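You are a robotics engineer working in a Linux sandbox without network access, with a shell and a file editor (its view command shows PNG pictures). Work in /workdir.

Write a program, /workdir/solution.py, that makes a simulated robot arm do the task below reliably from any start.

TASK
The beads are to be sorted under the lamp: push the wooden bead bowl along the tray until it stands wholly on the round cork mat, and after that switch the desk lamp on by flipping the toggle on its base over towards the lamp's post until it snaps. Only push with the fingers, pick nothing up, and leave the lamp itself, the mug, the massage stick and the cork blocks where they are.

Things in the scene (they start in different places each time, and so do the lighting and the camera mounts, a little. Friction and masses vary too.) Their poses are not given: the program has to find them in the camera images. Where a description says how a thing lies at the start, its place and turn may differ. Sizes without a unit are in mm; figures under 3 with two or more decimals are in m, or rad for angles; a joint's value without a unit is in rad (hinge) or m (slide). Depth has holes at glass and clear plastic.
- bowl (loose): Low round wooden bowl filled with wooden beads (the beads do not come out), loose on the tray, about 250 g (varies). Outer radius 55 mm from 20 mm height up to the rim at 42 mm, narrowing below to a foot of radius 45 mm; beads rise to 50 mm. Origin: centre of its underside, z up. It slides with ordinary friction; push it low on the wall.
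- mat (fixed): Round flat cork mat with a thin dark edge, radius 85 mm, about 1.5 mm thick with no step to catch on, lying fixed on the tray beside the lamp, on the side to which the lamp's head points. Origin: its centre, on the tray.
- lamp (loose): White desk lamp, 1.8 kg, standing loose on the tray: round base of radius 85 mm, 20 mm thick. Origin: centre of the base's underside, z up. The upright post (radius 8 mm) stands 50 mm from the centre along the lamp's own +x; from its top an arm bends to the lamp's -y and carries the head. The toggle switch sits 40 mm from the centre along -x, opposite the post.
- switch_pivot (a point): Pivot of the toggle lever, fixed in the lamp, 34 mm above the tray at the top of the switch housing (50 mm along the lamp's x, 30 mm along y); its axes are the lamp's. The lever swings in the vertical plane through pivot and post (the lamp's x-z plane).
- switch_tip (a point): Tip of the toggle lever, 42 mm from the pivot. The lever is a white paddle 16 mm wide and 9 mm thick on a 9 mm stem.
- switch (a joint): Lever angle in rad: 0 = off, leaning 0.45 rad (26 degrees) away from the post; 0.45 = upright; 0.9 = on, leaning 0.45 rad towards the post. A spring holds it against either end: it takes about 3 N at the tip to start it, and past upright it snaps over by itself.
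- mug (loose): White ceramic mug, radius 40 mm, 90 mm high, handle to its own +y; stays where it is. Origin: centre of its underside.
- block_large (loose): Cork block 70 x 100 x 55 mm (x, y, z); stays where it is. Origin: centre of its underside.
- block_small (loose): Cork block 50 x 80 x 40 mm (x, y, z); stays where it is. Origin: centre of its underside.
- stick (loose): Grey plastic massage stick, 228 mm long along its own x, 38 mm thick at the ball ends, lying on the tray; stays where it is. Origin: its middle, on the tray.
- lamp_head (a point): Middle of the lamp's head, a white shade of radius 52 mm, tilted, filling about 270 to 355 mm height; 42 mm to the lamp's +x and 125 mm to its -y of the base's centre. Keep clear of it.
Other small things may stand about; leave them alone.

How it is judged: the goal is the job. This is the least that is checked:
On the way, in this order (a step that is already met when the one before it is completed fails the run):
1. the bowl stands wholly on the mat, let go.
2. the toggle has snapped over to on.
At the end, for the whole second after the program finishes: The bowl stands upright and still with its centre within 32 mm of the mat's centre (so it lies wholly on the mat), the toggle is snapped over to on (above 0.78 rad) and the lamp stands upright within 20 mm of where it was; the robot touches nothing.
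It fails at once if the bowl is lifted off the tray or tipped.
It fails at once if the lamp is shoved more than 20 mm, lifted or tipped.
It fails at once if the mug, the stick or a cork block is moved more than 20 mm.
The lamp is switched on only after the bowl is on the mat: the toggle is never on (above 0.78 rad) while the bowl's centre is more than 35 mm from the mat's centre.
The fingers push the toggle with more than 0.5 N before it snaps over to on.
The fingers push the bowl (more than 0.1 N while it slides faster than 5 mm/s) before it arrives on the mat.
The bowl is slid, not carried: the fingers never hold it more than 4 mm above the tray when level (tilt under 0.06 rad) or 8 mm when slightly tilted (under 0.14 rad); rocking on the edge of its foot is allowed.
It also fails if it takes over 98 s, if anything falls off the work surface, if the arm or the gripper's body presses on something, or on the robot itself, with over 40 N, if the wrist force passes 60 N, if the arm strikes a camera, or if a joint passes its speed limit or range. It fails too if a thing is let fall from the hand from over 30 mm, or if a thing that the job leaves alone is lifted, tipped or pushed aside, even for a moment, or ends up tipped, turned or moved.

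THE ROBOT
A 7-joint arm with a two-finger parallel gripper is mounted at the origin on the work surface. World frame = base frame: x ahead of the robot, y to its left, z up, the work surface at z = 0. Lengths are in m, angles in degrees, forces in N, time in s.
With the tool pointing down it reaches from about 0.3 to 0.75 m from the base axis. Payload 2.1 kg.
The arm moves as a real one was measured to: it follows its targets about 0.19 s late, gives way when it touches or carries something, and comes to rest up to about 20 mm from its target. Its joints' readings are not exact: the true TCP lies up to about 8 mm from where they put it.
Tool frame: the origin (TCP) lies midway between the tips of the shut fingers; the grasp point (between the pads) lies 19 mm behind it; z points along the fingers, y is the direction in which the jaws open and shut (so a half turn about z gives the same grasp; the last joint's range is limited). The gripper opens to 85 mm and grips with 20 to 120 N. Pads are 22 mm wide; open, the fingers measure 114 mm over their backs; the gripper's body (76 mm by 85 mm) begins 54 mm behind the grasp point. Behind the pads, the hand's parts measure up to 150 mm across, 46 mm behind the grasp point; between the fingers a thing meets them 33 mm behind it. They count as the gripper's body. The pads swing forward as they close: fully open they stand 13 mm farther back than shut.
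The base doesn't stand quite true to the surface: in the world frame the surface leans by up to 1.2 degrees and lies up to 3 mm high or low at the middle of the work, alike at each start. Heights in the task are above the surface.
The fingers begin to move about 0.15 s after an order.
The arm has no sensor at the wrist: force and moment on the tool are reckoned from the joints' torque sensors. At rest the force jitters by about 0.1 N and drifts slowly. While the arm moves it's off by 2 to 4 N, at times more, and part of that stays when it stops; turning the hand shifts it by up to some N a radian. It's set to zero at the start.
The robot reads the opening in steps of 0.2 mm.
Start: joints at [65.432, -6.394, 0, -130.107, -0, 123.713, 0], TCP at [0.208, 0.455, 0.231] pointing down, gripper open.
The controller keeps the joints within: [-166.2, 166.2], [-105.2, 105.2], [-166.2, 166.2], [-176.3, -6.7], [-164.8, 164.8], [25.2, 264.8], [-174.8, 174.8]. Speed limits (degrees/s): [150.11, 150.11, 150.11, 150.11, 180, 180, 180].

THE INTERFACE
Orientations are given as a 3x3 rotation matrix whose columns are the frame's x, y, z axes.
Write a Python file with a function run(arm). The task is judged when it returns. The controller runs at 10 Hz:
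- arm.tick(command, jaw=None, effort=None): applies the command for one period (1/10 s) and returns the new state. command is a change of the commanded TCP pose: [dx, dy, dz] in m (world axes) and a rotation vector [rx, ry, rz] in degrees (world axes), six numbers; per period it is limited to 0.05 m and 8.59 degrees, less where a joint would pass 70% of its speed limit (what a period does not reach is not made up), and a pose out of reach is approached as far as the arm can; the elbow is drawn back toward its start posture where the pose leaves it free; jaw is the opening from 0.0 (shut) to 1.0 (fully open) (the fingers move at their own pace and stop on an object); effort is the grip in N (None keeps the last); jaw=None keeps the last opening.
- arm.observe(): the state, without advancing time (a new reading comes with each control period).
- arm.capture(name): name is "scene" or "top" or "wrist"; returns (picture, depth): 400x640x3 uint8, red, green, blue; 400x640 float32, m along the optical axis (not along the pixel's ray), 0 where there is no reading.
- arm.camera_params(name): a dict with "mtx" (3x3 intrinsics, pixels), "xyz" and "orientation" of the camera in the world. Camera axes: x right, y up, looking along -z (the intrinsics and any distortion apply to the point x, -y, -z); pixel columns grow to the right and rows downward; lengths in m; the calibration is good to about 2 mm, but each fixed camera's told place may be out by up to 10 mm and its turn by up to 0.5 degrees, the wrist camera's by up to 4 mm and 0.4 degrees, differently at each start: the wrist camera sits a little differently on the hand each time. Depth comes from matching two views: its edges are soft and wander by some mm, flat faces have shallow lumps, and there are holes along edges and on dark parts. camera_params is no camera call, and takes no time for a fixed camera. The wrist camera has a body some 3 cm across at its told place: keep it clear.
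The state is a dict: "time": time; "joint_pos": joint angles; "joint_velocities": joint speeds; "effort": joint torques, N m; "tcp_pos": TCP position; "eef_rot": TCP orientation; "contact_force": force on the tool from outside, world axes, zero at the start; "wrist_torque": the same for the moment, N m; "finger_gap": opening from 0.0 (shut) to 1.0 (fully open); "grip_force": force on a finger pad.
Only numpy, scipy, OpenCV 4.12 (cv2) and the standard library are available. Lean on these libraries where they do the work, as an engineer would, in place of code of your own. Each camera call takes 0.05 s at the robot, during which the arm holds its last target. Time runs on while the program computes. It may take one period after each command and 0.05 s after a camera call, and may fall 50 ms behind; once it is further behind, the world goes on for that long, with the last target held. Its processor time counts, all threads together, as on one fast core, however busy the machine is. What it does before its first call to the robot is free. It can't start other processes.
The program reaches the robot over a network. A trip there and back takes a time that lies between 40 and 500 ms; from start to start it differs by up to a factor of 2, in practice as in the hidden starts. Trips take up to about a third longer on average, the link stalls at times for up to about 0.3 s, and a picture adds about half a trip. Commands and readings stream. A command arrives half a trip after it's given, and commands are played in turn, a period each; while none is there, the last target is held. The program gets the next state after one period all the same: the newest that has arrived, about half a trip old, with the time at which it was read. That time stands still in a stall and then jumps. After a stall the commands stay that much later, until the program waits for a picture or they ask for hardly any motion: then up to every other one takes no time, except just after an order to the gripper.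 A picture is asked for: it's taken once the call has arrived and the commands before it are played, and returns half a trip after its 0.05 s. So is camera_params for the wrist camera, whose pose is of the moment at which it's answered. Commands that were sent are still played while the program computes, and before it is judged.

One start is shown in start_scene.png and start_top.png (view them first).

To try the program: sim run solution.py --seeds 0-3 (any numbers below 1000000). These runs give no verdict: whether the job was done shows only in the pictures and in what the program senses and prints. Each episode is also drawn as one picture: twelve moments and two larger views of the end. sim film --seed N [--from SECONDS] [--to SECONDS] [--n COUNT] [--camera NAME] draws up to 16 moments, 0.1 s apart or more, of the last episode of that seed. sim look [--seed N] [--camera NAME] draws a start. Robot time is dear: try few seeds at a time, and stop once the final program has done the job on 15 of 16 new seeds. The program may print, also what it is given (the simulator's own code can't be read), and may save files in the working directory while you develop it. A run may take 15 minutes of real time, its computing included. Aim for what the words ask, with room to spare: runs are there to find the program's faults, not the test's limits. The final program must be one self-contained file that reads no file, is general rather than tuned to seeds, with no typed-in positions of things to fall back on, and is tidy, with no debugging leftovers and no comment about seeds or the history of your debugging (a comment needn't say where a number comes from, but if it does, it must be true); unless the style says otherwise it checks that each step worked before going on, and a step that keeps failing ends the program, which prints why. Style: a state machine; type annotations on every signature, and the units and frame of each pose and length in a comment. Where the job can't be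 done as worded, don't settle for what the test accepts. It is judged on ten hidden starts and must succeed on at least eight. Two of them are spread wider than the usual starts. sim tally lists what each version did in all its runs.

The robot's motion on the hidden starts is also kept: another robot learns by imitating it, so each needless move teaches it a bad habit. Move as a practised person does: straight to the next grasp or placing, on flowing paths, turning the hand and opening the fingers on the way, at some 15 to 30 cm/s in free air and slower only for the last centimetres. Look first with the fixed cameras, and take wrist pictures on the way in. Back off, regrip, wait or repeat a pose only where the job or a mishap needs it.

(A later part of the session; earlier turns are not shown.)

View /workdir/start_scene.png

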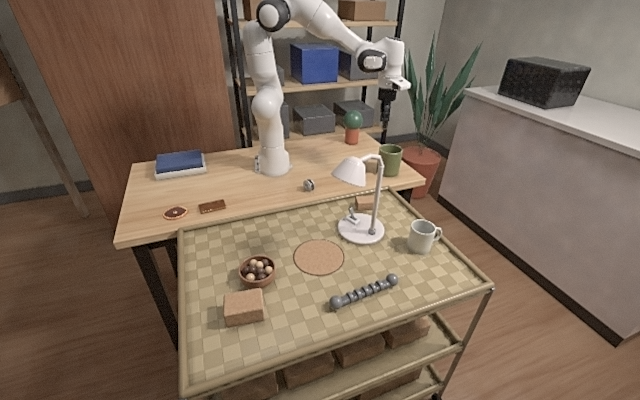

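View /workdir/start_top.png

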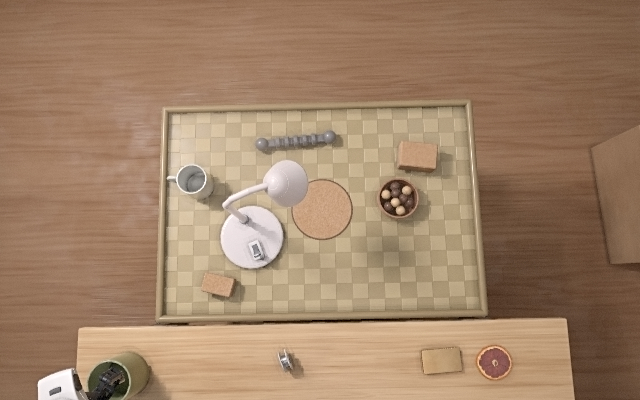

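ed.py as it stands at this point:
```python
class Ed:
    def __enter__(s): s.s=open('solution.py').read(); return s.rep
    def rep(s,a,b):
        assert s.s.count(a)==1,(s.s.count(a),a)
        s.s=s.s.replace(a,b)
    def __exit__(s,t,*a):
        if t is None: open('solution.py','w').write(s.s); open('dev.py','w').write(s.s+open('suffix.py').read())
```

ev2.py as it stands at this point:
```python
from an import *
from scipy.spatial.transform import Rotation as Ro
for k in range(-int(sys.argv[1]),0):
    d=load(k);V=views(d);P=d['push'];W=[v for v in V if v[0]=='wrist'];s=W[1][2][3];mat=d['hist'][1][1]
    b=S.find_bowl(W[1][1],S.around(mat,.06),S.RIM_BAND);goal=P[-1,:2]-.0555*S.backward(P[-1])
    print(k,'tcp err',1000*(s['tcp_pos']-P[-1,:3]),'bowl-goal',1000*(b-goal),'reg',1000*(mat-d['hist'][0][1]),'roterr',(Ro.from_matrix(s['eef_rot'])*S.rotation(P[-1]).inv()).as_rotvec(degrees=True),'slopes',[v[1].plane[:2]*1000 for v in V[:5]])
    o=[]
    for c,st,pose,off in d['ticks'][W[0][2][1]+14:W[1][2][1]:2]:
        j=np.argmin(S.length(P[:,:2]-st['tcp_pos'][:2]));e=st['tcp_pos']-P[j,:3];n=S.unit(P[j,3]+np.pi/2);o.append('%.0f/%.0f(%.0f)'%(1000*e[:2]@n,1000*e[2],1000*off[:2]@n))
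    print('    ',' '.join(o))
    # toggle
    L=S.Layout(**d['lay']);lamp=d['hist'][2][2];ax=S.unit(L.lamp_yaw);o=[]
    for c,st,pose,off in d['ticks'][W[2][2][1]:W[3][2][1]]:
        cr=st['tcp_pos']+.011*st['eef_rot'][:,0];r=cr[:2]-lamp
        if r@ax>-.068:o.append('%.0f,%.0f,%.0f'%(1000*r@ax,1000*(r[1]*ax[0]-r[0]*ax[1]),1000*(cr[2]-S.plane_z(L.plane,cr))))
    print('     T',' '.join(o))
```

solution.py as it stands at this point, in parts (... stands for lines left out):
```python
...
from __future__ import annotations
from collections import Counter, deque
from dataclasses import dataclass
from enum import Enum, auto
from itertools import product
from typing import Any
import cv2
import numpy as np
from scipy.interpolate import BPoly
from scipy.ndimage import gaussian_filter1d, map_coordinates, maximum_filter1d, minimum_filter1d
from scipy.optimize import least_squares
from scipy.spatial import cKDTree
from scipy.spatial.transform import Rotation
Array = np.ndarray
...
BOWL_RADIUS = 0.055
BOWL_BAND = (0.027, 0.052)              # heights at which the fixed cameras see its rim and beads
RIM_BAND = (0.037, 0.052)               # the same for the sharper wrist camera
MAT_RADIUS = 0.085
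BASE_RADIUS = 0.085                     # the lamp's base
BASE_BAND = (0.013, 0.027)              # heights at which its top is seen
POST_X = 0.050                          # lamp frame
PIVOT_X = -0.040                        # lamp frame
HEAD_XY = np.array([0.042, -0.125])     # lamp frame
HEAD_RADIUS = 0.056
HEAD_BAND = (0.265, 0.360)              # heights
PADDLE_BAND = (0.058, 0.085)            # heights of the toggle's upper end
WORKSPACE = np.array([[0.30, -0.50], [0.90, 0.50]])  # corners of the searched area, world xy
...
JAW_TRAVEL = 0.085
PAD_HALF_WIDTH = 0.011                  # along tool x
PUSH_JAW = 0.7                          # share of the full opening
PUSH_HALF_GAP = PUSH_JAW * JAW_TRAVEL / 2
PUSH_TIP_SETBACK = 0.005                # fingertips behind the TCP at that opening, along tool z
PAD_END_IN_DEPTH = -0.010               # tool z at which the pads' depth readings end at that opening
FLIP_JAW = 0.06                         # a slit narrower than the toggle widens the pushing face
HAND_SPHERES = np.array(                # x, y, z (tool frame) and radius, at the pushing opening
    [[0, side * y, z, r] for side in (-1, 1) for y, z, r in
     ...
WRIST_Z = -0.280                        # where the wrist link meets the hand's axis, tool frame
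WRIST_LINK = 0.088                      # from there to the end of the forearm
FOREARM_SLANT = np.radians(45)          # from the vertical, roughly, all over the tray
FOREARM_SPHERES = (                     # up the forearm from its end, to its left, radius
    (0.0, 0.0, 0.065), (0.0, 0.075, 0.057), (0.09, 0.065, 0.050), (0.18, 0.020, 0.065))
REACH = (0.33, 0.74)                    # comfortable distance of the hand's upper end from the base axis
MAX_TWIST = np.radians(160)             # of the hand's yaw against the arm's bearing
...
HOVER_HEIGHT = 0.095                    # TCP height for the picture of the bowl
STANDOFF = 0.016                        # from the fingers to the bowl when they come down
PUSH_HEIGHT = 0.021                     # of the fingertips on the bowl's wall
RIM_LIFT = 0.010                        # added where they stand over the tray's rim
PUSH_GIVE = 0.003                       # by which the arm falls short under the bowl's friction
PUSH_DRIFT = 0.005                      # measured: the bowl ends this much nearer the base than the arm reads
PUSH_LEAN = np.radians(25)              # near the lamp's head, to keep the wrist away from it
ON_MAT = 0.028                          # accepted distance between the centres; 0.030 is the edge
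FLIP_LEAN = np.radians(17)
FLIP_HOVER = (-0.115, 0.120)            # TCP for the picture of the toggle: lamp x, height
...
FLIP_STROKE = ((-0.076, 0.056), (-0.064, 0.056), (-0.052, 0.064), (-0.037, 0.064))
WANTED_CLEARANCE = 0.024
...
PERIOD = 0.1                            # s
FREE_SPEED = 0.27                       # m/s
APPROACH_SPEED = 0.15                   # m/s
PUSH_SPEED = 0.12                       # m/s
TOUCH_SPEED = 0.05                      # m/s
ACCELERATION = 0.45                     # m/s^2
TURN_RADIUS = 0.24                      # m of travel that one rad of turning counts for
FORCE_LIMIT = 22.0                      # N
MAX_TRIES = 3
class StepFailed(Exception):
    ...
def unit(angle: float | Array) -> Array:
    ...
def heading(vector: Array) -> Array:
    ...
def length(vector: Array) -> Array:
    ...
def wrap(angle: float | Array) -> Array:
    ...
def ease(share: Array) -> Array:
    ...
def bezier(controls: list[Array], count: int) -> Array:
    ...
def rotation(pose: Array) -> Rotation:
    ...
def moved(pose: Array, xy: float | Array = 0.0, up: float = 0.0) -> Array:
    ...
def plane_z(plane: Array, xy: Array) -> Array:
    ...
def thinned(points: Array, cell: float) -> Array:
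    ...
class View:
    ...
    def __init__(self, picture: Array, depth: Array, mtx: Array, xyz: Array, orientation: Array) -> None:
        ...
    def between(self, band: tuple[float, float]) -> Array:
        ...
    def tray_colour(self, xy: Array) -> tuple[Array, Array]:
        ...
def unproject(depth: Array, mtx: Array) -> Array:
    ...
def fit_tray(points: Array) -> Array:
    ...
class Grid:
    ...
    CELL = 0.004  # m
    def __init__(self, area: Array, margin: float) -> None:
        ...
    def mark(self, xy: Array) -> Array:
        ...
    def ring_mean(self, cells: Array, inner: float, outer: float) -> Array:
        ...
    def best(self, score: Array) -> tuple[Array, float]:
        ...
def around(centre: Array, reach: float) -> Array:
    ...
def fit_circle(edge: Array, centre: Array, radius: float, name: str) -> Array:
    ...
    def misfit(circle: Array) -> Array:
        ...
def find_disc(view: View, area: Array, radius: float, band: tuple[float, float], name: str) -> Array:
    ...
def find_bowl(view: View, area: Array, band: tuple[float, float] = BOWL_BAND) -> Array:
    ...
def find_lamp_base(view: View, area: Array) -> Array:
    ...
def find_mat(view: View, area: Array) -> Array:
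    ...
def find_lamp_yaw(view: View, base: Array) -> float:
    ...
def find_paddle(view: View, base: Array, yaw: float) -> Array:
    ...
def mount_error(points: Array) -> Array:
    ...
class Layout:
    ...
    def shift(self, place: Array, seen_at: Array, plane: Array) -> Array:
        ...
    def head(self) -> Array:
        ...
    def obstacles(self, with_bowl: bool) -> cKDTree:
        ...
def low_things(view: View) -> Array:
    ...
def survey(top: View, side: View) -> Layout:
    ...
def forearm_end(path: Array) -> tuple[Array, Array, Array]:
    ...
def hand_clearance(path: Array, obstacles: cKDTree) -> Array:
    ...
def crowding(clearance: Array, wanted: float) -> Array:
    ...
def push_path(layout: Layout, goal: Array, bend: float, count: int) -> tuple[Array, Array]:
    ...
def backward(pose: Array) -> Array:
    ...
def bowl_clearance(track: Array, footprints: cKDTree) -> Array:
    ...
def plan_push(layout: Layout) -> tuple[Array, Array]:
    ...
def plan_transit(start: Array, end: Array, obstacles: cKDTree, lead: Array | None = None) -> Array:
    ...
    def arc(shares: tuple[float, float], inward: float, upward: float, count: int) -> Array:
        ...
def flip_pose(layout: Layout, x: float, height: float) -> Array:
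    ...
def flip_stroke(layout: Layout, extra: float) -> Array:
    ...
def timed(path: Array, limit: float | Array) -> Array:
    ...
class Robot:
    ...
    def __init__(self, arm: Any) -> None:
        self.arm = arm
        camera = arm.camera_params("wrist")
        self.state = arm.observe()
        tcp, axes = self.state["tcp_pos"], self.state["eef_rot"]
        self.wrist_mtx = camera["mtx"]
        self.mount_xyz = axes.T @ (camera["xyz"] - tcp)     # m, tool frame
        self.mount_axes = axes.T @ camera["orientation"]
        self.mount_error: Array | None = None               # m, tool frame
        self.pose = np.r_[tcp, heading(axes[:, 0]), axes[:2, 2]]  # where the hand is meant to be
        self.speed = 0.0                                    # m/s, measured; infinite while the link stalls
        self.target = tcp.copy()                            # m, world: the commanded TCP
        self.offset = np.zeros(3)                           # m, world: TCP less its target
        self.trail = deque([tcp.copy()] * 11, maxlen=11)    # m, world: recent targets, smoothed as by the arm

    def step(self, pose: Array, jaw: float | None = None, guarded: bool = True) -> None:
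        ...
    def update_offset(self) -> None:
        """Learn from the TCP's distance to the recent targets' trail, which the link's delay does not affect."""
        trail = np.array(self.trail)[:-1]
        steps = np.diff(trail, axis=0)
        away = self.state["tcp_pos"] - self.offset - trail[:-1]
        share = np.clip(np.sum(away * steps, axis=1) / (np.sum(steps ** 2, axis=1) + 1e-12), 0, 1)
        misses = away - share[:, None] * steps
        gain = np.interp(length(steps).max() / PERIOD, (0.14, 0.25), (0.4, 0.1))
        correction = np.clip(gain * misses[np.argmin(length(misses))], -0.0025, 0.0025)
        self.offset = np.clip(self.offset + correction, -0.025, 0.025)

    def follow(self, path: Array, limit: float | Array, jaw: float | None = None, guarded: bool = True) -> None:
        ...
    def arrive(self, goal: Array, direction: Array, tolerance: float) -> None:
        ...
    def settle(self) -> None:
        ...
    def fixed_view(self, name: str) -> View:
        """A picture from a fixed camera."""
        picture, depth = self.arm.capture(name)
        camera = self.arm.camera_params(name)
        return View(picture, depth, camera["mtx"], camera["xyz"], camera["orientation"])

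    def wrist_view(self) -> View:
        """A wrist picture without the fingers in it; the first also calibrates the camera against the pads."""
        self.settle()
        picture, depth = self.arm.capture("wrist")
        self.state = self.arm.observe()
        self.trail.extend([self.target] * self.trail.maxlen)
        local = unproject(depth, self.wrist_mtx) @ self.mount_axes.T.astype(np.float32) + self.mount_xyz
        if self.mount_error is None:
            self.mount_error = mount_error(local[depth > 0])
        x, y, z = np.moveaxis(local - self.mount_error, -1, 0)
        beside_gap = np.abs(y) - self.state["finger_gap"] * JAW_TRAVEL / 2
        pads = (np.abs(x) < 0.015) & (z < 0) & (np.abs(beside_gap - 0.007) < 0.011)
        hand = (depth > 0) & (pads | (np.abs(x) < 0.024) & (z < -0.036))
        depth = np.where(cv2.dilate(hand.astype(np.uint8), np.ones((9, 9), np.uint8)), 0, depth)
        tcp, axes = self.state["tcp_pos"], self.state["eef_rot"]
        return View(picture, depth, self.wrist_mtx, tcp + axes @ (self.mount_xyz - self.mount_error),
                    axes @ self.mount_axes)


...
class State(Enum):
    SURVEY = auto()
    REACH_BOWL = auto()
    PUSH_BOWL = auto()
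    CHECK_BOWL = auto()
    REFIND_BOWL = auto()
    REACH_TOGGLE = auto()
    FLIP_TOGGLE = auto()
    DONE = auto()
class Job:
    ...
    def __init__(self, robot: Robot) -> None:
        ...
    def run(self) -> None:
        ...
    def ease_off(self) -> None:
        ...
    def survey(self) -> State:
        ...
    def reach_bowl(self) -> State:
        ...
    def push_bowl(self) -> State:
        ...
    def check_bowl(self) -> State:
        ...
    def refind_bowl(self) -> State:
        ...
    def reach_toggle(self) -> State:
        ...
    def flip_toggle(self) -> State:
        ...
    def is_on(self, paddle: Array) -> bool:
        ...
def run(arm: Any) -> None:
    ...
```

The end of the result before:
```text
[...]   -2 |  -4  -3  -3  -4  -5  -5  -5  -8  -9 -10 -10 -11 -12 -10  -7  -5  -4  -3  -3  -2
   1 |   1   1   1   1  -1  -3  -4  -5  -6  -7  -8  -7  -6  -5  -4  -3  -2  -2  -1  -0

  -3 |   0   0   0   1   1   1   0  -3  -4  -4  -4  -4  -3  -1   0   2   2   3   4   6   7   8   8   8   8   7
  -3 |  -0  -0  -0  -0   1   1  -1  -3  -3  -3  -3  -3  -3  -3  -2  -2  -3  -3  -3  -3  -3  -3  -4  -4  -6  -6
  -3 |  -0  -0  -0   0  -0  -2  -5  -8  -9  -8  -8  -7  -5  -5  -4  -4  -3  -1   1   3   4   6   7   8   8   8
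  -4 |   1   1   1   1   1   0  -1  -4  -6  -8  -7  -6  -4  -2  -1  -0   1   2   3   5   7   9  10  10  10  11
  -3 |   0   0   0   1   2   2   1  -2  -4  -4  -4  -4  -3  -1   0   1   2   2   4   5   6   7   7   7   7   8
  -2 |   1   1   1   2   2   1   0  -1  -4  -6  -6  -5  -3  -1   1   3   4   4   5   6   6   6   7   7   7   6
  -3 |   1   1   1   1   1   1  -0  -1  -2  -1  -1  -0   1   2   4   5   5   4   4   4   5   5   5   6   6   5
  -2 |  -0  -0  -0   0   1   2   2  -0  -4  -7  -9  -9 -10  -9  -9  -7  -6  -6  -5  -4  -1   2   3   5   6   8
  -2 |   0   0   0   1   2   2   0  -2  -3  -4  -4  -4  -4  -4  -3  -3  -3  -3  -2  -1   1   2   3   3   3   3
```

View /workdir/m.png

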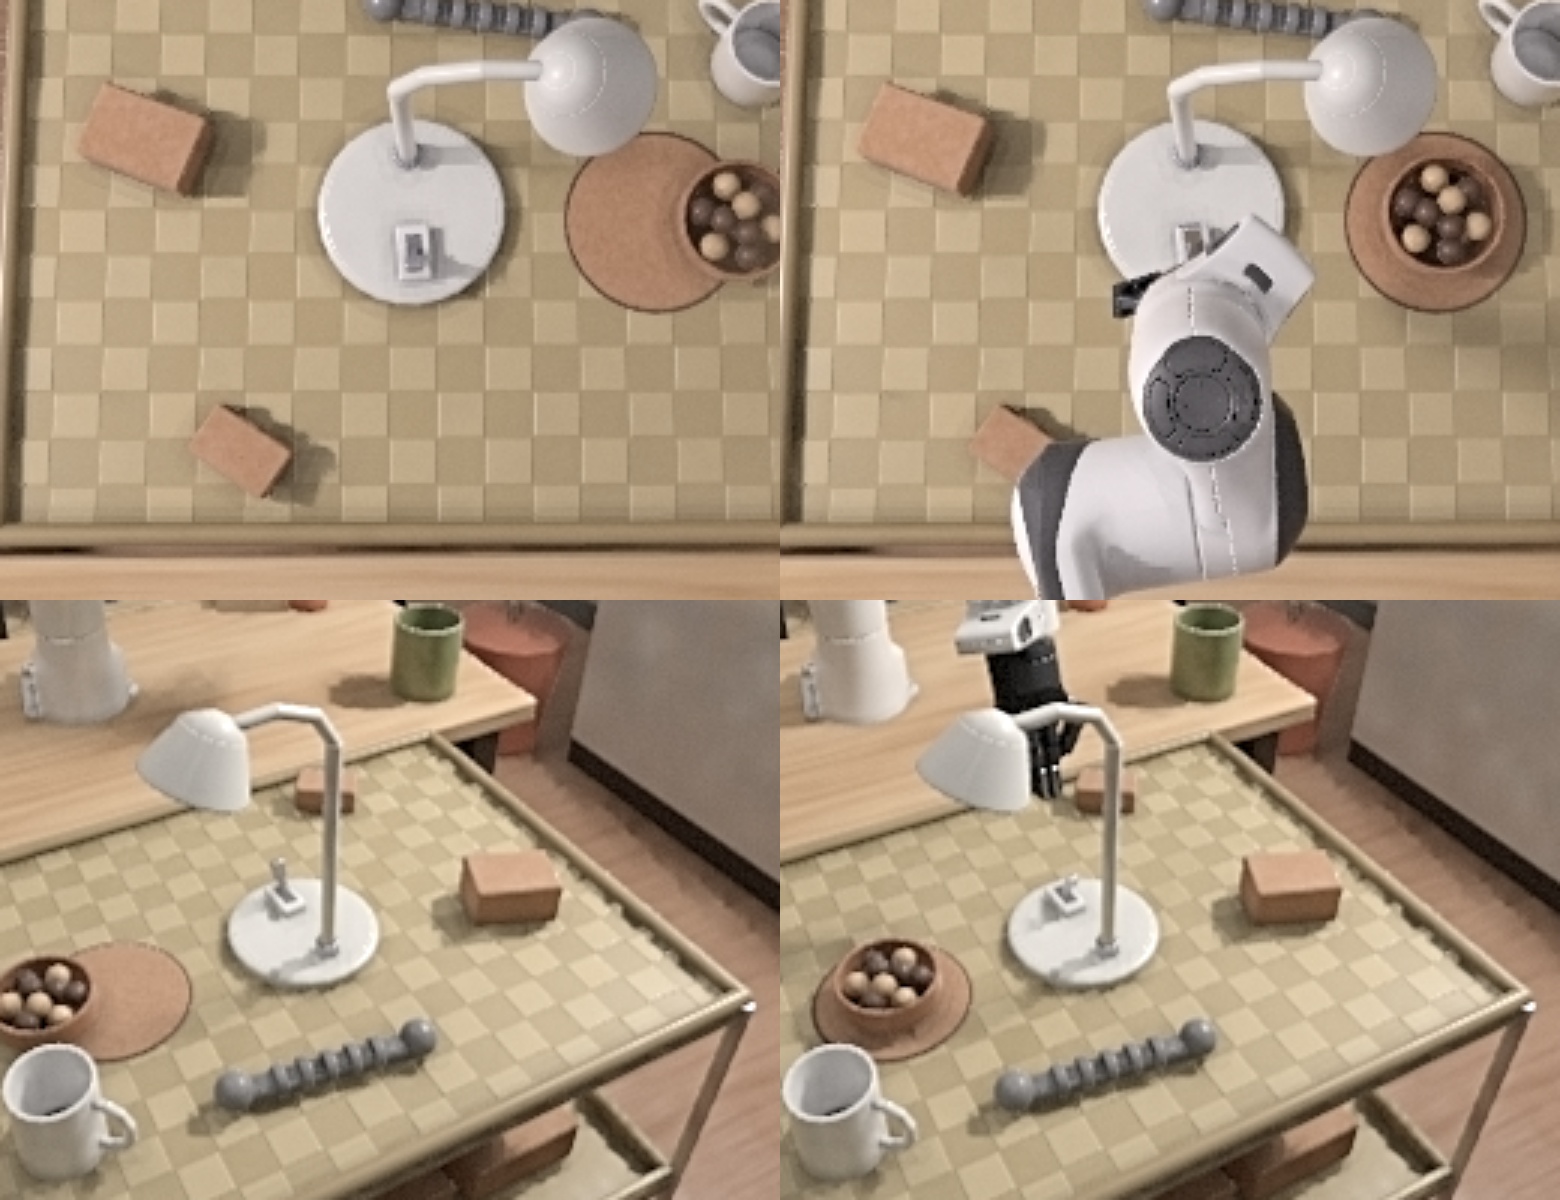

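```bash
cd /workdir; python3 - <<'E'
from ed import Ed
s=open('solution.py').read()
def between(a,b): i=s.index(a); return s[i:s.index(b,i)]
with Ed() as rep:
    rep('''(0.14, 0.25), (0.4, 0.1))
''','''(0.14, 0.25), (0.4, 0.1))
        gain *= np.interp(np.abs(steps[2:, 2]).max() / PERIOD, (0.03, 0.06), (1, 0))  # the sway of a descent passes
''')
    rep('''        self.trail.extend([self.target] * self.trail.maxlen)
''','''        tcp, axes = self.state["tcp_pos"], self.state["eef_rot"]
        self.pose, self.offset = np.r_[tcp, self.pose[3:]], tcp - self.target  # at rest the offset shows directly
        self.trail.extend([self.target] * self.trail.maxlen)
''')
    rep('''        tcp, axes = self.state["tcp_pos"], self.state["eef_rot"]
        return View''','''        return View''')
E
cat solution.py
```

```bash
cd /workdir; sim run dev.py --seeds 23-26 | grep -v "shift\|mount\|toggle's"; python3 ev.py 4; python3 ev2.py 4 | cut -c1-200
```

```text
"""Push the bead bowl onto the cork mat, then flip the desk lamp's toggle on.

The bowl is pushed with the fingers spread, so that it centres itself between them; the toggle is
pushed with the fingers together. The fixed cameras give the layout, and one wrist picture on the
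way in to each push ties that layout to the hand.

Units are m, rad and s unless a comment says otherwise. Frames:
  world  the robot's base frame: x ahead, y left, z up. A "height" is measured from the tray.
  tool   origin at the TCP, z along the fingers, y along the jaws' travel, camera on the -x side.
  lamp   origin at the centre of its base, x towards the post.
A "pose" is [x, y, z, yaw, lean_x, lean_y]: the TCP (m, world), the heading of the tool's x axis
(rad, world) and the tilt of the fingers from straight down towards world x and y (rad).
A "path" is an (n, 6) array of poses.
"""
from __future__ import annotations

from collections import Counter, deque
from dataclasses import dataclass
from enum import Enum, auto
from itertools import product
from typing import Any

import cv2
import numpy as np
from scipy.interpolate import BPoly
from scipy.ndimage import gaussian_filter1d, map_coordinates, maximum_filter1d, minimum_filter1d
from scipy.optimize import least_squares
from scipy.spatial import cKDTree
from scipy.spatial.transform import Rotation

Array = np.ndarray

# The things (m).
BOWL_RADIUS = 0.055
BOWL_BAND = (0.027, 0.052)              # heights at which the fixed cameras see its rim and beads
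RIM_BAND = (0.037, 0.052)               # the same for the sharper wrist camera
MAT_RADIUS = 0.085
BASE_RADIUS = 0.085                     # the lamp's base
BASE_BAND = (0.013, 0.027)              # heights at which its top is seen
POST_X = 0.050                          # lamp frame
PIVOT_X = -0.040                        # lamp frame
HEAD_XY = np.array([0.042, -0.125])     # lamp frame
HEAD_RADIUS = 0.056
HEAD_BAND = (0.265, 0.360)              # heights
PADDLE_BAND = (0.058, 0.085)            # heights of the toggle's upper end
WORKSPACE = np.array([[0.30, -0.50], [0.90, 0.50]])  # corners of the searched area, world xy

# The hand (m).
JAW_TRAVEL = 0.085
PAD_HALF_WIDTH = 0.011                  # along tool x
PUSH_JAW = 0.7                          # share of the full opening
PUSH_HALF_GAP = PUSH_JAW * JAW_TRAVEL / 2
PUSH_TIP_SETBACK = 0.005                # fingertips behind the TCP at that opening, along tool z
PAD_END_IN_DEPTH = -0.010               # tool z at which the pads' depth readings end at that opening
FLIP_JAW = 0.06                         # a slit narrower than the toggle widens the pushing face
HAND_SPHERES = np.array(                # x, y, z (tool frame) and radius, at the pushing opening
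    [[0, side * y, z, r] for side in (-1, 1) for y, z, r in
     ((0.034, -0.016, 0.012), (0.039, -0.036, 0.015), (0.046, -0.065, 0.020), (0.040, -0.090, 0.024))]
    + [[0, 0, -0.105, 0.048], [0, 0, -0.150, 0.048], [-0.079, -0.008, -0.150, 0.028],
       [0, 0, -0.205, 0.052], [0.042, 0.042, -0.205, 0.040], [0, 0, -0.260, 0.058], [0, 0, -0.310, 0.058]])
WRIST_Z = -0.280                        # where the wrist link meets the hand's axis, tool frame
WRIST_LINK = 0.088                      # from there to the end of the forearm
FOREARM_SLANT = np.radians(45)          # from the vertical, roughly, all over the tray
FOREARM_SPHERES = (                     # up the forearm from its end, to its left, radius
    (0.0, 0.0, 0.065), (0.0, 0.075, 0.057), (0.09, 0.065, 0.050), (0.18, 0.020, 0.065))
REACH = (0.33, 0.74)                    # comfortable distance of the hand's upper end from the base axis
MAX_TWIST = np.radians(160)             # of the hand's yaw against the arm's bearing

# The job (m, rad).
HOVER_HEIGHT = 0.095                    # TCP height for the picture of the bowl
STANDOFF = 0.016                        # from the fingers to the bowl when they come down
PUSH_HEIGHT = 0.021                     # of the fingertips on the bowl's wall
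RIM_LIFT = 0.010                        # added where they stand over the tray's rim
PUSH_GIVE = 0.003                       # by which the arm falls short under the bowl's friction
PUSH_DRIFT = 0.005                      # measured: the bowl ends this much nearer the base than the arm reads
PUSH_LEAN = np.radians(25)              # near the lamp's head, to keep the wrist away from it
ON_MAT = 0.028                          # accepted distance between the centres; 0.030 is the edge
FLIP_LEAN = np.radians(17)
FLIP_HOVER = (-0.115, 0.120)            # TCP for the picture of the toggle: lamp x, height
# Lamp x and height of the fingers' leading corner. It rises with the lever, on which the pads would
# jam otherwise, and ends between the lever's upright place (x = -0.0445) and its stop (x = -0.030).
FLIP_STROKE = ((-0.076, 0.056), (-0.064, 0.056), (-0.052, 0.064), (-0.037, 0.064))
WANTED_CLEARANCE = 0.024

# Motion.
PERIOD = 0.1                            # s
FREE_SPEED = 0.27                       # m/s
APPROACH_SPEED = 0.15                   # m/s
PUSH_SPEED = 0.12                       # m/s
TOUCH_SPEED = 0.05                      # m/s
ACCELERATION = 0.45                     # m/s^2
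TURN_RADIUS = 0.24                      # m of travel that one rad of turning counts for
FORCE_LIMIT = 22.0                      # N
MAX_TRIES = 3


class StepFailed(Exception):
    """A step did not have the effect it should have had."""


# ---------------------------------------------------------------- geometry

def unit(angle: float | Array) -> Array:
    """Unit vectors (..., 2) at the given headings (rad)."""
    return np.stack([np.cos(angle), np.sin(angle)], axis=-1)


def heading(vector: Array) -> Array:
    """Headings (rad) of vectors (..., 2 or more)."""
    return np.arctan2(vector[..., 1], vector[..., 0])


def length(vector: Array) -> Array:
    """Norms along the last axis."""
    return np.linalg.norm(vector, axis=-1)


def wrap(angle: float | Array) -> Array:
    """Angles (rad) brought into [-pi, pi)."""
    return (angle + np.pi) % (2 * np.pi) - np.pi


def ease(share: Array) -> Array:
    """A smooth step from 0 to 1."""
    share = np.clip(share, 0, 1)
    return share * share * (3 - 2 * share)


def bezier(controls: list[Array], count: int) -> Array:
    """`count` samples of the Bezier curve over the control points, in their units and frame."""
    return BPoly(np.array(controls)[:, None], [0, 1])(np.linspace(0, 1, count))


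def rotation(pose: Array) -> Rotation:
    """The tool's orientation in the world for a pose or a path."""
    yaw, lean_x, lean_y = pose[..., 3], pose[..., 4], pose[..., 5]
    zero = np.zeros_like(yaw)
    return (Rotation.from_rotvec(np.stack([lean_y, -lean_x, zero], axis=-1))
            * Rotation.from_rotvec(np.stack([zero, zero, yaw], axis=-1))
            * Rotation.from_rotvec([np.pi, 0, 0]))


def moved(pose: Array, xy: float | Array = 0.0, up: float = 0.0) -> Array:
    """A pose or path shifted by `xy` and `up` (m, world)."""
    result = pose.copy()
    result[..., :2] += xy
    result[..., 2] += up
    return result


def plane_z(plane: Array, xy: Array) -> Array:
    """World z (m) of the plane z = a x + b y + c at `xy` (m, world)."""
    return xy[..., 0] * plane[0] + xy[..., 1] * plane[1] + plane[2]


def thinned(points: Array, cell: float) -> Array:
    """One of the points (n, 3; m) from each cube of side `cell` (m)."""
    keys = np.floor(points / cell).astype(np.int64) @ np.array([1, 1 << 16, 1 << 32])
    return points[np.unique(keys, return_index=True)[1]]


# ---------------------------------------------------------------- perception

class View:
    """One picture with its depth, as points over the tray."""

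    def __init__(self, picture: Array, depth: Array, mtx: Array, xyz: Array, orientation: Array) -> None:
        """`xyz` (m) and `orientation` place the camera in the world."""
        self.picture = picture.astype(np.float32)
        self.mtx, self.xyz, self.orientation = mtx, xyz, orientation
        world = unproject(depth, mtx) @ orientation.T.astype(np.float32) + xyz.astype(np.float32)
        valid = depth > 0
        self.plane = fit_tray(world[::3, ::3][valid[::3, ::3]])
        height = world[..., 2] - plane_z(self.plane, world)
        self.height_image = np.where(valid, height, 1.0)
        keep = valid & (height > -0.02)
        self.xy = world[keep][:, :2]    # m, world
        self.height = height[keep]      # m
        # How far (m) each point lies below the highest one close to it in the picture.
        self.drop = (cv2.dilate(np.where(valid, height, 0), np.ones((9, 9), np.uint8)) - height)[keep]

    def between(self, band: tuple[float, float]) -> Array:
        """World xy (m) of the points whose height (m) lies in `band`."""
        return self.xy[(self.height > band[0]) & (self.height < band[1])]

    def tray_colour(self, xy: Array) -> tuple[Array, Array]:
        """RGB of the tray at `xy` (..., 2; m, world), and where the tray is really in sight."""
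        local = (np.dstack([xy, plane_z(self.plane, xy)]) - self.xyz) @ self.orientation
        pixel = [self.mtx[1, 2] + self.mtx[1, 1] * local[..., 1] / local[..., 2],
                 self.mtx[0, 2] - self.mtx[0, 0] * local[..., 0] / local[..., 2]]
        colour = np.dstack([map_coordinates(self.picture[..., k], pixel, order=1) for k in range(3)])
        return colour, np.abs(map_coordinates(self.height_image, pixel, order=0, cval=1.0)) < 0.009


def unproject(depth: Array, mtx: Array) -> Array:
    """The depth image as points (rows, columns, 3; m, camera frame)."""
    right = ((np.arange(depth.shape[1]) - mtx[0, 2]) / mtx[0, 0]).astype(np.float32)
    up = ((mtx[1, 2] - np.arange(depth.shape[0])) / mtx[1, 1]).astype(np.float32)
    return np.dstack([right * depth, up[:, None] * depth, -depth])


def fit_tray(points: Array) -> Array:
    """The tray's plane (see plane_z) from points (n, 3; m, world)."""
    points = points[np.all((points[:, :2] > WORKSPACE[0]) & (points[:, :2] < WORKSPACE[1]), axis=1)
                    & (np.abs(points[:, 2]) < 0.035)]
    if len(points) < 300:
        raise StepFailed("the tray is not in sight")
    plane = np.array([0, 0, np.percentile(points[:, 2], 30)])
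    for tolerance in (0.008, 0.006, 0.004, 0.004):  # m
        near = points[np.abs(points[:, 2] - plane_z(plane, points)) < tolerance]
        plane = np.linalg.lstsq(np.c_[near[:, :2], np.ones(len(near))], near[:, 2], rcond=None)[0]
    return plane


class Grid:
    """Square cells over an area of the tray, for matching round templates."""

    CELL = 0.004  # m

    def __init__(self, area: Array, margin: float) -> None:
        """Centres are sought within the corners `area` (m, world); the cells reach `margin` (m) farther."""
        self.origin = area[0] - margin
        self.shape = tuple(np.ceil((area[1] + margin - self.origin) / self.CELL).astype(int))
        self.xy = self.origin + (np.dstack(np.indices(self.shape)) + 0.5) * self.CELL
        self.allowed = np.all((self.xy >= area[0]) & (self.xy <= area[1]), axis=-1)

    def mark(self, xy: Array) -> Array:
        """Which cells hold one of the points (n, 2; m, world)."""
        index = np.floor((xy - self.origin) / self.CELL).astype(int)
        index = index[np.all((index >= 0) & (index < self.shape), axis=1)]
        cells = np.zeros(self.shape, np.float32)
        cells[index[:, 0], index[:, 1]] = 1
        return cells

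    def ring_mean(self, cells: Array, inner: float, outer: float) -> Array:
        """For each cell, the mean over the ring between two radii (m) around it."""
        half = int(outer / self.CELL) + 1
        radius = np.hypot(*np.mgrid[-half:half + 1, -half:half + 1]) * self.CELL
        kernel = ((radius >= inner) & (radius <= outer)).astype(np.float32)
        return cv2.filter2D(cells.astype(np.float32), -1, kernel / kernel.sum(), borderType=cv2.BORDER_CONSTANT)

    def best(self, score: Array) -> tuple[Array, float]:
        """World xy (m) and score of the best allowed cell."""
        index = np.unravel_index(np.argmax(np.where(self.allowed, score, -np.inf)), self.shape)
        return self.xy[index], float(score[index])


def around(centre: Array, reach: float) -> Array:
    """Corners (m, world) of the square that reaches `reach` (m) from `centre`."""
    return np.array([centre - reach, centre + reach])


def fit_circle(edge: Array, centre: Array, radius: float, name: str) -> Array:
    """Centre (m, world) of the circle of about `radius` (m) through edge points (n, 2), from a first guess."""
    def misfit(circle: Array) -> Array:
        return np.r_[length(edge - circle[:2]) - circle[2], np.full(3, circle[2] - radius)]

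    circle = least_squares(misfit, [*centre, radius], loss="cauchy", f_scale=0.002, x_scale=0.01).x
    if np.sum(np.abs(misfit(circle)[:-3]) < 0.003) < 13:
        raise StepFailed(f"too little of the {name}'s outline is in sight")
    return circle[:2]


def find_disc(view: View, area: Array, radius: float, band: tuple[float, float], name: str) -> Array:
    """Centre (m, world) within `area` of a round thing of `radius` (m) whose top lies in the height `band` (m)."""
    grid = Grid(area, radius + 0.02)
    points = view.between(band)
    top, floor = grid.mark(points), grid.mark(view.between((-0.02, 0.007)))
    centre, score = grid.best(grid.ring_mean(top - floor, radius - 0.008, radius)
                              - grid.ring_mean(top, radius + 0.005, radius + 0.016))
    if score < 0.25:
        raise StepFailed(f"the {name} was not found")
    points = points[np.abs(length(points - centre) - radius) < 0.010]
    points = points[np.argsort(-length(points - centre))]
    sector = np.floor(heading(points - centre) / np.radians(5))
    outermost = points[np.unique(sector, return_index=True)[1]]
    return fit_circle(outermost, centre, radius, name)


def find_bowl(view: View, area: Array, band: tuple[float, float] = BOWL_BAND) -> Array:
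    """The bowl's centre (m, world) within `area`, from the points in the height `band` (m)."""
    return find_disc(view, area, BOWL_RADIUS, band, "bowl")


def find_lamp_base(view: View, area: Array) -> Array:
    """The centre of the lamp's base (m, world) within `area`."""
    return find_disc(view, area, BASE_RADIUS, BASE_BAND, "lamp")


def find_mat(view: View, area: Array) -> Array:
    """The mat's centre (m, world) within `area`: a flat disc redder than the tray, with a dark edge."""
    grid = Grid(area, MAT_RADIUS + 0.025)
    colour, seen = view.tray_colour(grid.xy)
    redness = seen * (colour[..., 0] - colour[..., 1]) / (colour.sum(axis=-1) + 1)
    rings = ((MAT_RADIUS - 0.022, MAT_RADIUS - 0.002), (MAT_RADIUS + 0.002, MAT_RADIUS + 0.022))
    inside, outside = (grid.ring_mean(redness, *ring) / (grid.ring_mean(seen, *ring) + 0.02) for ring in rings)
    centre, contrast = grid.best((inside - outside) * (grid.ring_mean(seen, *rings[1]) > 0.15))
    if contrast < 0.012:
        raise StepFailed("the mat was not found")
< truncated lines 300-533 >
    axis = unit(layout.lamp_yaw)
    xy = layout.lamp + x * axis
    lean = np.clip((length(xy) - REACH[0]) / 0.4, 0, FLIP_LEAN)  # less near the base, where the arm folds up
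    return np.r_[xy, plane_z(layout.plane, xy) + height, layout.lamp_yaw, lean * axis]


def flip_stroke(layout: Layout, extra: float) -> Array:
    """The path that pushes the toggle over, lengthened by `extra` (m)."""
    poses = [flip_pose(layout, x - PAD_HALF_WIDTH, height) for x, height in FLIP_STROKE]
    poses = [moved(pose, up=-PAD_HALF_WIDTH * np.sin(length(pose[4:]))) for pose in poses]
    return bezier([*poses[:-1], moved(poses[-1], extra * unit(layout.lamp_yaw))], 30)


def timed(path: Array, limit: float | Array) -> Array:
    """The path's poses, one per period, from rest to rest within the speed `limit` (m/s, one or per pose)."""
    steps = np.diff(path, axis=0)
    span = np.maximum(length(steps[:, :3]), TURN_RADIUS * length(steps[:, 3:])) + 1e-7  # m
    curvature = length(np.diff(steps[:, :3] / span[:, None], axis=0)) / (span[1:] + span[:-1]) * 2
    speed = np.minimum(limit, np.r_[0, np.sqrt(ACCELERATION / (curvature + 1e-6)), 0])
    for k in range(len(span)):
        speed[k + 1] = min(speed[k + 1], np.sqrt(speed[k] ** 2 + 2 * ACCELERATION * span[k]))
    for k in reversed(range(len(span))):
        speed[k] = min(speed[k], np.sqrt(speed[k + 1] ** 2 + 2 * ACCELERATION * span[k]))
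    times = np.r_[0, np.cumsum(2 * span / (speed[1:] + speed[:-1]))]
    ticks = np.linspace(0, times[-1], int(np.ceil(times[-1] / PERIOD)) + 1)[1:]
    return np.column_stack([np.interp(ticks, times, column) for column in path.T])


# ---------------------------------------------------------------- the robot

class Robot:
    """Follows paths while cancelling the arm's slowly changing offset from its target."""

    def __init__(self, arm: Any) -> None:
        self.arm = arm
        camera = arm.camera_params("wrist")
        self.state = arm.observe()
        tcp, axes = self.state["tcp_pos"], self.state["eef_rot"]
        self.wrist_mtx = camera["mtx"]
        self.mount_xyz = axes.T @ (camera["xyz"] - tcp)     # m, tool frame
        self.mount_axes = axes.T @ camera["orientation"]
        self.mount_error: Array | None = None               # m, tool frame
        self.pose = np.r_[tcp, heading(axes[:, 0]), axes[:2, 2]]  # where the hand is meant to be
        self.speed = 0.0                                    # m/s, measured; infinite while the link stalls
        self.target = tcp.copy()                            # m, world: the commanded TCP
        self.offset = np.zeros(3)                           # m, world: TCP less its target
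        self.trail = deque([tcp.copy()] * 11, maxlen=11)    # m, world: recent targets, smoothed as by the arm

    def step(self, pose: Array, jaw: float | None = None, guarded: bool = True) -> None:
        """Command `pose` for one period; if `guarded`, fail on a hard contact."""
        target = pose[:3] - self.offset
        turn = (rotation(pose) * rotation(self.pose).inv()).as_rotvec(degrees=True)
        before, self.state = self.state, self.arm.tick([*(target - self.target), *turn], jaw=jaw)
        self.pose, self.target = pose, target
        self.trail.append(self.trail[-1] + 0.55 * (target - self.trail[-1]))
        elapsed = self.state["time"] - before["time"]
        self.speed = length(self.state["tcp_pos"] - before["tcp_pos"]) / elapsed if elapsed > 0 else np.inf
        force = length(self.state["contact_force"])
        if guarded and force > FORCE_LIMIT:
            raise StepFailed(f"the hand met something with {force:.0f} N")

    def update_offset(self) -> None:
        """Learn from the TCP's distance to the recent targets' trail, which the link's delay does not affect."""
        trail = np.array(self.trail)[:-1]
        steps = np.diff(trail, axis=0)
        away = self.state["tcp_pos"] - self.offset - trail[:-1]
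        share = np.clip(np.sum(away * steps, axis=1) / (np.sum(steps ** 2, axis=1) + 1e-12), 0, 1)
        misses = away - share[:, None] * steps
        gain = np.interp(length(steps).max() / PERIOD, (0.14, 0.25), (0.4, 0.1))
        gain *= np.interp(np.abs(steps[2:, 2]).max() / PERIOD, (0.03, 0.06), (1, 0))  # the sway of a descent passes
        correction = np.clip(gain * misses[np.argmin(length(misses))], -0.0025, 0.0025)
        self.offset = np.clip(self.offset + correction, -0.025, 0.025)

    def follow(self, path: Array, limit: float | Array, jaw: float | None = None, guarded: bool = True) -> None:
        """Move along `path` within the speed `limit` (m/s), setting the jaw on the way."""
        for pose in timed(path, limit):
            if np.isfinite(self.speed):
                self.update_offset()
            self.step(pose, jaw, guarded)

    def arrive(self, goal: Array, direction: Array, tolerance: float) -> None:
        """End a push along `direction` (world xy) within `tolerance` (m) of the pose `goal`, adding what it lacks."""
        for _ in range(20):
            if (goal[:2] - self.state["tcp_pos"][:2]) @ direction < tolerance:
                return
            self.step(moved(self.pose, 0.0015 * direction) if self.speed < 0.02 else self.pose)
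        raise StepFailed("the hand did not get to the end of its push")

    def settle(self) -> None:
        """Let the lagging arm come so near to rest that a picture asked for now has a known pose."""
        for _ in range(10):
            if self.speed < 0.09 and length(self.state["tcp_pos"] - self.pose[:3]) < 0.028:
                return
            self.step(self.pose)

    def fixed_view(self, name: str) -> View:
        """A picture from a fixed camera."""
        picture, depth = self.arm.capture(name)
        camera = self.arm.camera_params(name)
        return View(picture, depth, camera["mtx"], camera["xyz"], camera["orientation"])

    def wrist_view(self) -> View:
        """A wrist picture without the fingers in it; the first also calibrates the camera against the pads."""
        self.settle()
        picture, depth = self.arm.capture("wrist")
        self.state = self.arm.observe()
        tcp, axes = self.state["tcp_pos"], self.state["eef_rot"]
        self.pose, self.offset = np.r_[tcp, self.pose[3:]], tcp - self.target  # at rest the offset shows directly
        self.trail.extend([self.target] * self.trail.maxlen)
        local = unproject(depth, self.wrist_mtx) @ self.mount_axes.T.astype(np.float32) + self.mount_xyz
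        if self.mount_error is None:
            self.mount_error = mount_error(local[depth > 0])
        x, y, z = np.moveaxis(local - self.mount_error, -1, 0)
        beside_gap = np.abs(y) - self.state["finger_gap"] * JAW_TRAVEL / 2
        pads = (np.abs(x) < 0.015) & (z < 0) & (np.abs(beside_gap - 0.007) < 0.011)
        hand = (depth > 0) & (pads | (np.abs(x) < 0.024) & (z < -0.036))
        depth = np.where(cv2.dilate(hand.astype(np.uint8), np.ones((9, 9), np.uint8)), 0, depth)
        return View(picture, depth, self.wrist_mtx, tcp + axes @ (self.mount_xyz - self.mount_error),
                    axes @ self.mount_axes)


# ---------------------------------------------------------------- the job

class State(Enum):
    SURVEY = auto()
    REACH_BOWL = auto()
    PUSH_BOWL = auto()
    CHECK_BOWL = auto()
    REFIND_BOWL = auto()
    REACH_TOGGLE = auto()
    FLIP_TOGGLE = auto()
    DONE = auto()


class Job:
    """The state machine: each state's method checks its own result and returns the next state."""

    layout: Layout
    push: Array         # the planned path from the first touch of the bowl to the mat
    push_speed: Array   # m/s along it

    def __init__(self, robot: Robot) -> None:
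        self.robot = robot
        self.failures: Counter[State] = Counter()

    def run(self) -> None:
        """Step through the states until the job is done or one of them keeps failing."""
        steps = {  # each state's method, and where to go on if it fails
            State.SURVEY: (self.survey, State.SURVEY),
            State.REACH_BOWL: (self.reach_bowl, State.REFIND_BOWL),
            State.PUSH_BOWL: (self.push_bowl, State.REFIND_BOWL),
            State.CHECK_BOWL: (self.check_bowl, State.REFIND_BOWL),
            State.REFIND_BOWL: (self.refind_bowl, State.REFIND_BOWL),
            State.REACH_TOGGLE: (self.reach_toggle, State.REACH_TOGGLE),
            State.FLIP_TOGGLE: (self.flip_toggle, State.REACH_TOGGLE)}
        state = State.SURVEY
        while state is not State.DONE:
            step, after_failure = steps[state]
            try:
                state = step()
            except StepFailed as reason:
                self.failures[state] += 1
                print(f"{state.name} failed: {reason}")
                self.ease_off()
                if self.failures[state] == MAX_TRIES:
                    print(f"giving up: {state.name} failed {MAX_TRIES} times")
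                    return
                state = after_failure
        print("done: the bowl is on the mat and the lamp is on")

    def ease_off(self) -> None:
        """If the hand is low, draw it back from whatever it was pushing and lift it clear."""
        pose = self.robot.pose
        if pose[2] < HOVER_HEIGHT - 0.02:
            at_toggle = length(pose[:2] - self.layout.lamp) < BASE_RADIUS + 0.03
            back = moved(pose, 0.02 * (-unit(pose[3]) if at_toggle else backward(pose)), 0.01)
            self.robot.follow(bezier([pose, back, moved(back, up=0.08)], 30), PUSH_SPEED, guarded=False)

    def survey(self) -> State:
        """Find everything with the fixed cameras."""
        self.layout = survey(self.robot.fixed_view("top"), self.robot.fixed_view("scene"))
        return State.REACH_BOWL

    def reach_bowl(self) -> State:
        """Go to above the start of the push and sight the bowl with the wrist camera."""
        layout, robot = self.layout, self.robot
        push, self.push_speed = plan_push(layout)
        hover = moved(push[0], STANDOFF / 2 * backward(push[0]))
        hover[2] = plane_z(layout.plane, hover) + HOVER_HEIGHT
        robot.follow(plan_transit(robot.pose, hover, layout.obstacles(with_bowl=True)), FREE_SPEED, PUSH_JAW)
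        view = robot.wrist_view()
        step = layout.shift(layout.bowl, find_bowl(view, around(layout.bowl, 0.04), RIM_BAND), view.plane)
        self.push = moved(push, step[:2], step[2])
        return State.PUSH_BOWL

    def push_bowl(self) -> State:
        """Swing down behind the bowl and push it to the mat in one stroke."""
        robot, touch, end = self.robot, self.push[0], self.push[-1]
        behind = moved(touch, 1.5 * STANDOFF * backward(touch))
        descent = bezier([robot.pose, moved(behind, up=0.045), moved(behind, up=0.004), behind, touch], 40)[:-1]
        descent_speed = np.interp(length(descent[:, :3] - touch[:3]), (0.008, 0.045), (TOUCH_SPEED, APPROACH_SPEED))
        robot.follow(np.vstack([descent, self.push, moved(end, -PUSH_GIVE * backward(end))]),
                     np.r_[descent_speed, self.push_speed, TOUCH_SPEED])
        robot.arrive(end, -backward(end), 0.007)
        return State.CHECK_BOWL

    def check_bowl(self) -> State:
        """See with the wrist camera that the bowl is wholly on the mat."""
        layout, view = self.layout, self.robot.wrist_view()
        bowl, doubt = find_bowl(view, around(layout.mat, 0.06), RIM_BAND), 0.0
        try:
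            layout.shift(layout.mat, find_mat(view, around(layout.mat, 0.02)), view.plane)
        except StepFailed as reason:
            print(f"going by the mat's place in the top view: {reason}")
            doubt = 0.006  # m
        layout.bowl = bowl
        print(f"the bowl is {1000 * length(bowl - layout.mat):.0f} mm from the mat's centre")
        if length(bowl - layout.mat) + doubt > ON_MAT:
            raise StepFailed("the bowl is not wholly on the mat")
        return State.REACH_TOGGLE

    def refind_bowl(self) -> State:
        """After a mishap, draw the arm out of the top camera's way and look where the bowl is."""
        layout, robot = self.layout, self.robot
        aside = robot.pose.copy()
        aside[:3] = *(REACH[0] + 0.02) * unit(min(heading(aside), heading(layout.mat) - 0.6)), 0.18
        aside[4:] = 0
        if length(aside - robot.pose) > 0.01:
            robot.follow(plan_transit(robot.pose, aside, layout.obstacles(with_bowl=True)), FREE_SPEED)
        layout.bowl = find_bowl(robot.fixed_view("top"), WORKSPACE) + layout.correction
        return State.REACH_TOGGLE if length(layout.bowl - layout.mat) < ON_MAT else State.REACH_BOWL

    def reach_toggle(self) -> State:
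        """Leave the bowl, go round the lamp's head and sight the toggle between the fingers."""
        layout, robot = self.layout, self.robot
        at_bowl = length(robot.pose[:2] - layout.bowl) < BOWL_RADIUS + 0.02 and robot.pose[2] < HOVER_HEIGHT / 2
        lead = np.r_[0.06 * backward(robot.pose), 0.08] if at_bowl else None
        hover = flip_pose(layout, *FLIP_HOVER)
        robot.follow(plan_transit(robot.pose, hover, layout.obstacles(with_bowl=True), lead), FREE_SPEED, PUSH_JAW)
        view = robot.wrist_view()
        layout.shift(layout.lamp, find_lamp_base(view, around(layout.lamp, 0.035)), view.plane)
        paddle = find_paddle(view, layout.lamp, layout.lamp_yaw)
        if self.is_on(paddle):
            return State.DONE
        layout.lamp_yaw = float(heading(layout.lamp - paddle))
        return State.FLIP_TOGGLE

    def flip_toggle(self) -> State:
        """Close the fingers on the way down, push the toggle past upright, lift away and see that it is on."""
        layout, robot = self.layout, self.robot
        axis = unit(layout.lamp_yaw)
        stroke = flip_stroke(layout, 0.003 * self.failures[State.FLIP_TOGGLE])
        start, end = stroke[0], stroke[-1]
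        path = np.vstack([bezier([robot.pose, moved(start, -0.025 * axis), start], 30)[:-1], stroke])
        speed = np.interp(length(path[:, :3] - end[:3]), (0.04, 0.075), (TOUCH_SPEED, APPROACH_SPEED))
        robot.follow(path, speed, FLIP_JAW)
        robot.arrive(end, axis, 0.004)
        away = moved(end, -0.03 * axis)
        robot.follow(bezier([robot.pose, moved(away, up=0.005), moved(away, up=0.095)], 30), FREE_SPEED)
        view = robot.wrist_view()
        layout.lamp = find_lamp_base(view, around(layout.lamp, 0.035))
        if not self.is_on(find_paddle(view, layout.lamp, layout.lamp_yaw)):
            raise StepFailed("the toggle did not snap over")
        return State.DONE

    def is_on(self, paddle: Array) -> bool:
        """Whether the toggle, with its upper end at `paddle` (m, world xy), leans towards the post."""
        past_pivot = (paddle - self.layout.lamp) @ unit(self.layout.lamp_yaw) - PIVOT_X  # m
        print(f"the toggle's end is {1000 * past_pivot:+.0f} mm from its pivot towards the post")
        return bool(past_pivot > 0.006)


def run(arm: Any) -> None:
    """Do the job."""
    Job(Robot(arm)).run()
```

```text
seed 23: ran (21.07 s, 0.38 s of it while the program computed)
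  peaks (forces smoothed over 0.04 s; joint_speed as a share of its limit): {'wrist_N': 4.27, 'joint_speed': 0.69}
  printed:
    the bowl is 7 mm from the mat's centre
    done: the bowl is on the mat and the lamp is on
seed 24: ran (19.35 s, 0.59 s of it while the program computed)
  peaks (forces smoothed over 0.04 s; joint_speed as a share of its limit): {'wrist_N': 4.03, 'joint_speed': 0.58}
  printed:
    the bowl is 21 mm from the mat's centre
    done: the bowl is on the mat and the lamp is on
seed 25: ran (19.1 s, 0.37 s of it while the program computed)
  peaks (forces smoothed over 0.04 s; joint_speed as a share of its limit): {'wrist_N': 3.96, 'joint_speed': 0.34}
  printed:
    the bowl is 8 mm from the mat's centre
    done: the bowl is on the mat and the lamp is on
seed 26: ran (19.33 s, 0.4 s of it while the program computed)
  peaks (forces smoothed over 0.04 s; joint_speed as a share of its limit): {'wrist_N': 3.61, 'joint_speed': 0.31}
  printed:
    the bowl is 5 mm from the mat's centre
    done: the bowl is on the mat and the lamp is on
seed 23 drawn, picture: /workdir/pics/film_27_23.png
seed 24 drawn, picture: /workdir/pics/film_27_24.png
seed 25 drawn, picture: /workdir/pics/film_27_25.png
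seed 26 drawn, picture: /workdir/pics/film_27_26.png
4 run
-4 ['lamp 1.7', 'bowl [-2.4 -6.8]', 'lamp 1.2', 'bowl [-3.7 -9.4]'] plan [4.6 0.3] moves ['(408,144):0.2', '(295,147):0.0', '(190,180):0.0'] Fmax 7.1 q4 -154 q7 44
-3 ['lamp 0.9', 'bowl [ 15.  -14.9]', 'lamp 1.3', 'bowl [ 12.3 -14.1]'] plan [14.8 -6.4] moves ['(327,158):0.0', '(398,171):0.0', '(221,184):0.0', '(301,248):0.4', '(221,242):0.3'] Fmax 5.5 q4 -166 q7 82
-2 ['lamp 1.3', 'bowl [ 0.5 -8.2]', 'lamp 2.4', 'bowl [-3.4 -6.3]'] plan [5.  0.2] moves ['(408,156):0.0', '(328,155):0.1', '(199,176):0.1'] Fmax 4.7 q4 -156 q7 55
-1 ['lamp 1.3', 'bowl [ 5.4 -8.2]', 'lamp 3.0', 'bowl [ 3.5 -8.1]'] plan [4.4 0.4] moves ['(320,126):0.0', '(404,162):0.1', '(193,179):0.0', '(260,246):0.6', '(201,274):0.5'] Fmax 8.4 q4 -166 q7 61
-4 tcp err [-5.3 -5.4  4.6] bowl-goal [-5.8 -8.6] reg [ 1.  -0.8] roterr [-0.3  0.4  1.5] slopes [array([-5.3, -9.5]), array([-3.3, -7.8]), array([-13.8, -19. ]), array([ -1.8, -16.2]), array([ -0.3, 
     3/-2(1) 4/-2(2) 6/-3(4) 6/-4(6) 4/-4(7) 3/-5(7) 2/-5(8) 2/-5(8) 1/-2(9) -2/1(9) -5/4(9)
     T -67,0,58 -61,1,60 -58,1,61 -56,2,61 -53,2,62 -48,2,64 -43,2,65 -40,2,65 -38,1,64 -37,1,63 -37,1,63 -37,1,63 -37,1,62 -38,2,63 -40,3,65 -43,3,74 -45,3,90 -47,3,111 -50,2,131 -52,1,147 -54,1,155
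-3 tcp err [ 0.7 -0.5  1.7] bowl-goal [-0.7 -2.6] reg [-2.1  4.5] roterr [-0.1  0.7  1.7] slopes [array([-4.7, -5.1]), array([ -2.1, -13.1]), array([-12.6, -21.1]), array([-3.3, -9.8]), array([ -8.7, 
     -1/-5(1) -1/-4(0) -2/-5(0) -4/-5(-1) -4/-5(-3) -3/-5(-3) -0/-4(-3) 2/-0(-2) 2/3(-1) 2/3(-1) 1/2(-0) 1/1(-0) 1/1(0) 1/1(0) 1/1(1)
     T -68,-1,58 -64,1,59 -59,2,61 -58,2,61 -56,2,62 -52,2,63 -46,2,65 -40,2,67 -36,1,67 -34,0,66 -34,0,65 -35,1,64 -37,3,64 -41,7,64 -47,12,69 -51,15,81 -53,16,97 -54,16,119 -56,15,137 -57,13,150 -58
-2 tcp err [-4.  -2.1 -2.1] bowl-goal [-5.6 -5.1] reg [-0.8  0.5] roterr [-0.2  0.4  1.4] slopes [array([-3.5, -4.4]), array([-3.7, -4.4]), array([-10.7, -16.7]), array([ -1.9, -21.4]), array([  3.8, 
     -0/1(1) 2/1(1) 3/1(2) 5/0(4) 5/-1(5) 6/-2(6) 4/-2(8) 1/-2(8) -2/-2(8)
     T -65,0,59 -60,1,61 -58,2,61 -56,2,62 -51,2,63 -45,2,65 -39,2,66 -36,2,65 -35,2,64 -35,2,64 -35,2,63 -35,2,63 -36,3,63 -38,5,64 -41,6,71 -43,5,83 -46,4,105 -47,4,124 -49,3,141 -51,2,150 -53,2,158
-1 tcp err [-3.7 -5.9  4.9] bowl-goal [-3.3 -9.1] reg [-1.8 -2.8] roterr [0.  0.4 1.5] slopes [array([ 0.1, -7.8]), array([-1. , -6.9]), array([ -6.5, -22.5]), array([  4.3, -17.5]), array([  5.4, -26
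     1/0(1) 3/-4(2) 3/-4(3) 4/-5(3) 5/-5(5) 4/-5(6) 2/-4(6) 1/-4(6) 1/-4(6) 1/-3(6) 2/-2(7) 0/0(7) -2/4(7) -3/5(7) -5/5(7)
     T -65,1,62 -61,2,63 -60,3,62 -58,3,63 -53,3,65 -47,3,67 -41,3,68 -37,3,68 -35,2,67 -35,2,66 -35,3,65 -35,3,64 -35,3,64 -37,5,63 -42,7,66 -44,8,76 -47,8,92 -50,9,111 -52,9,129 -54,7,146 -56,6,154
```

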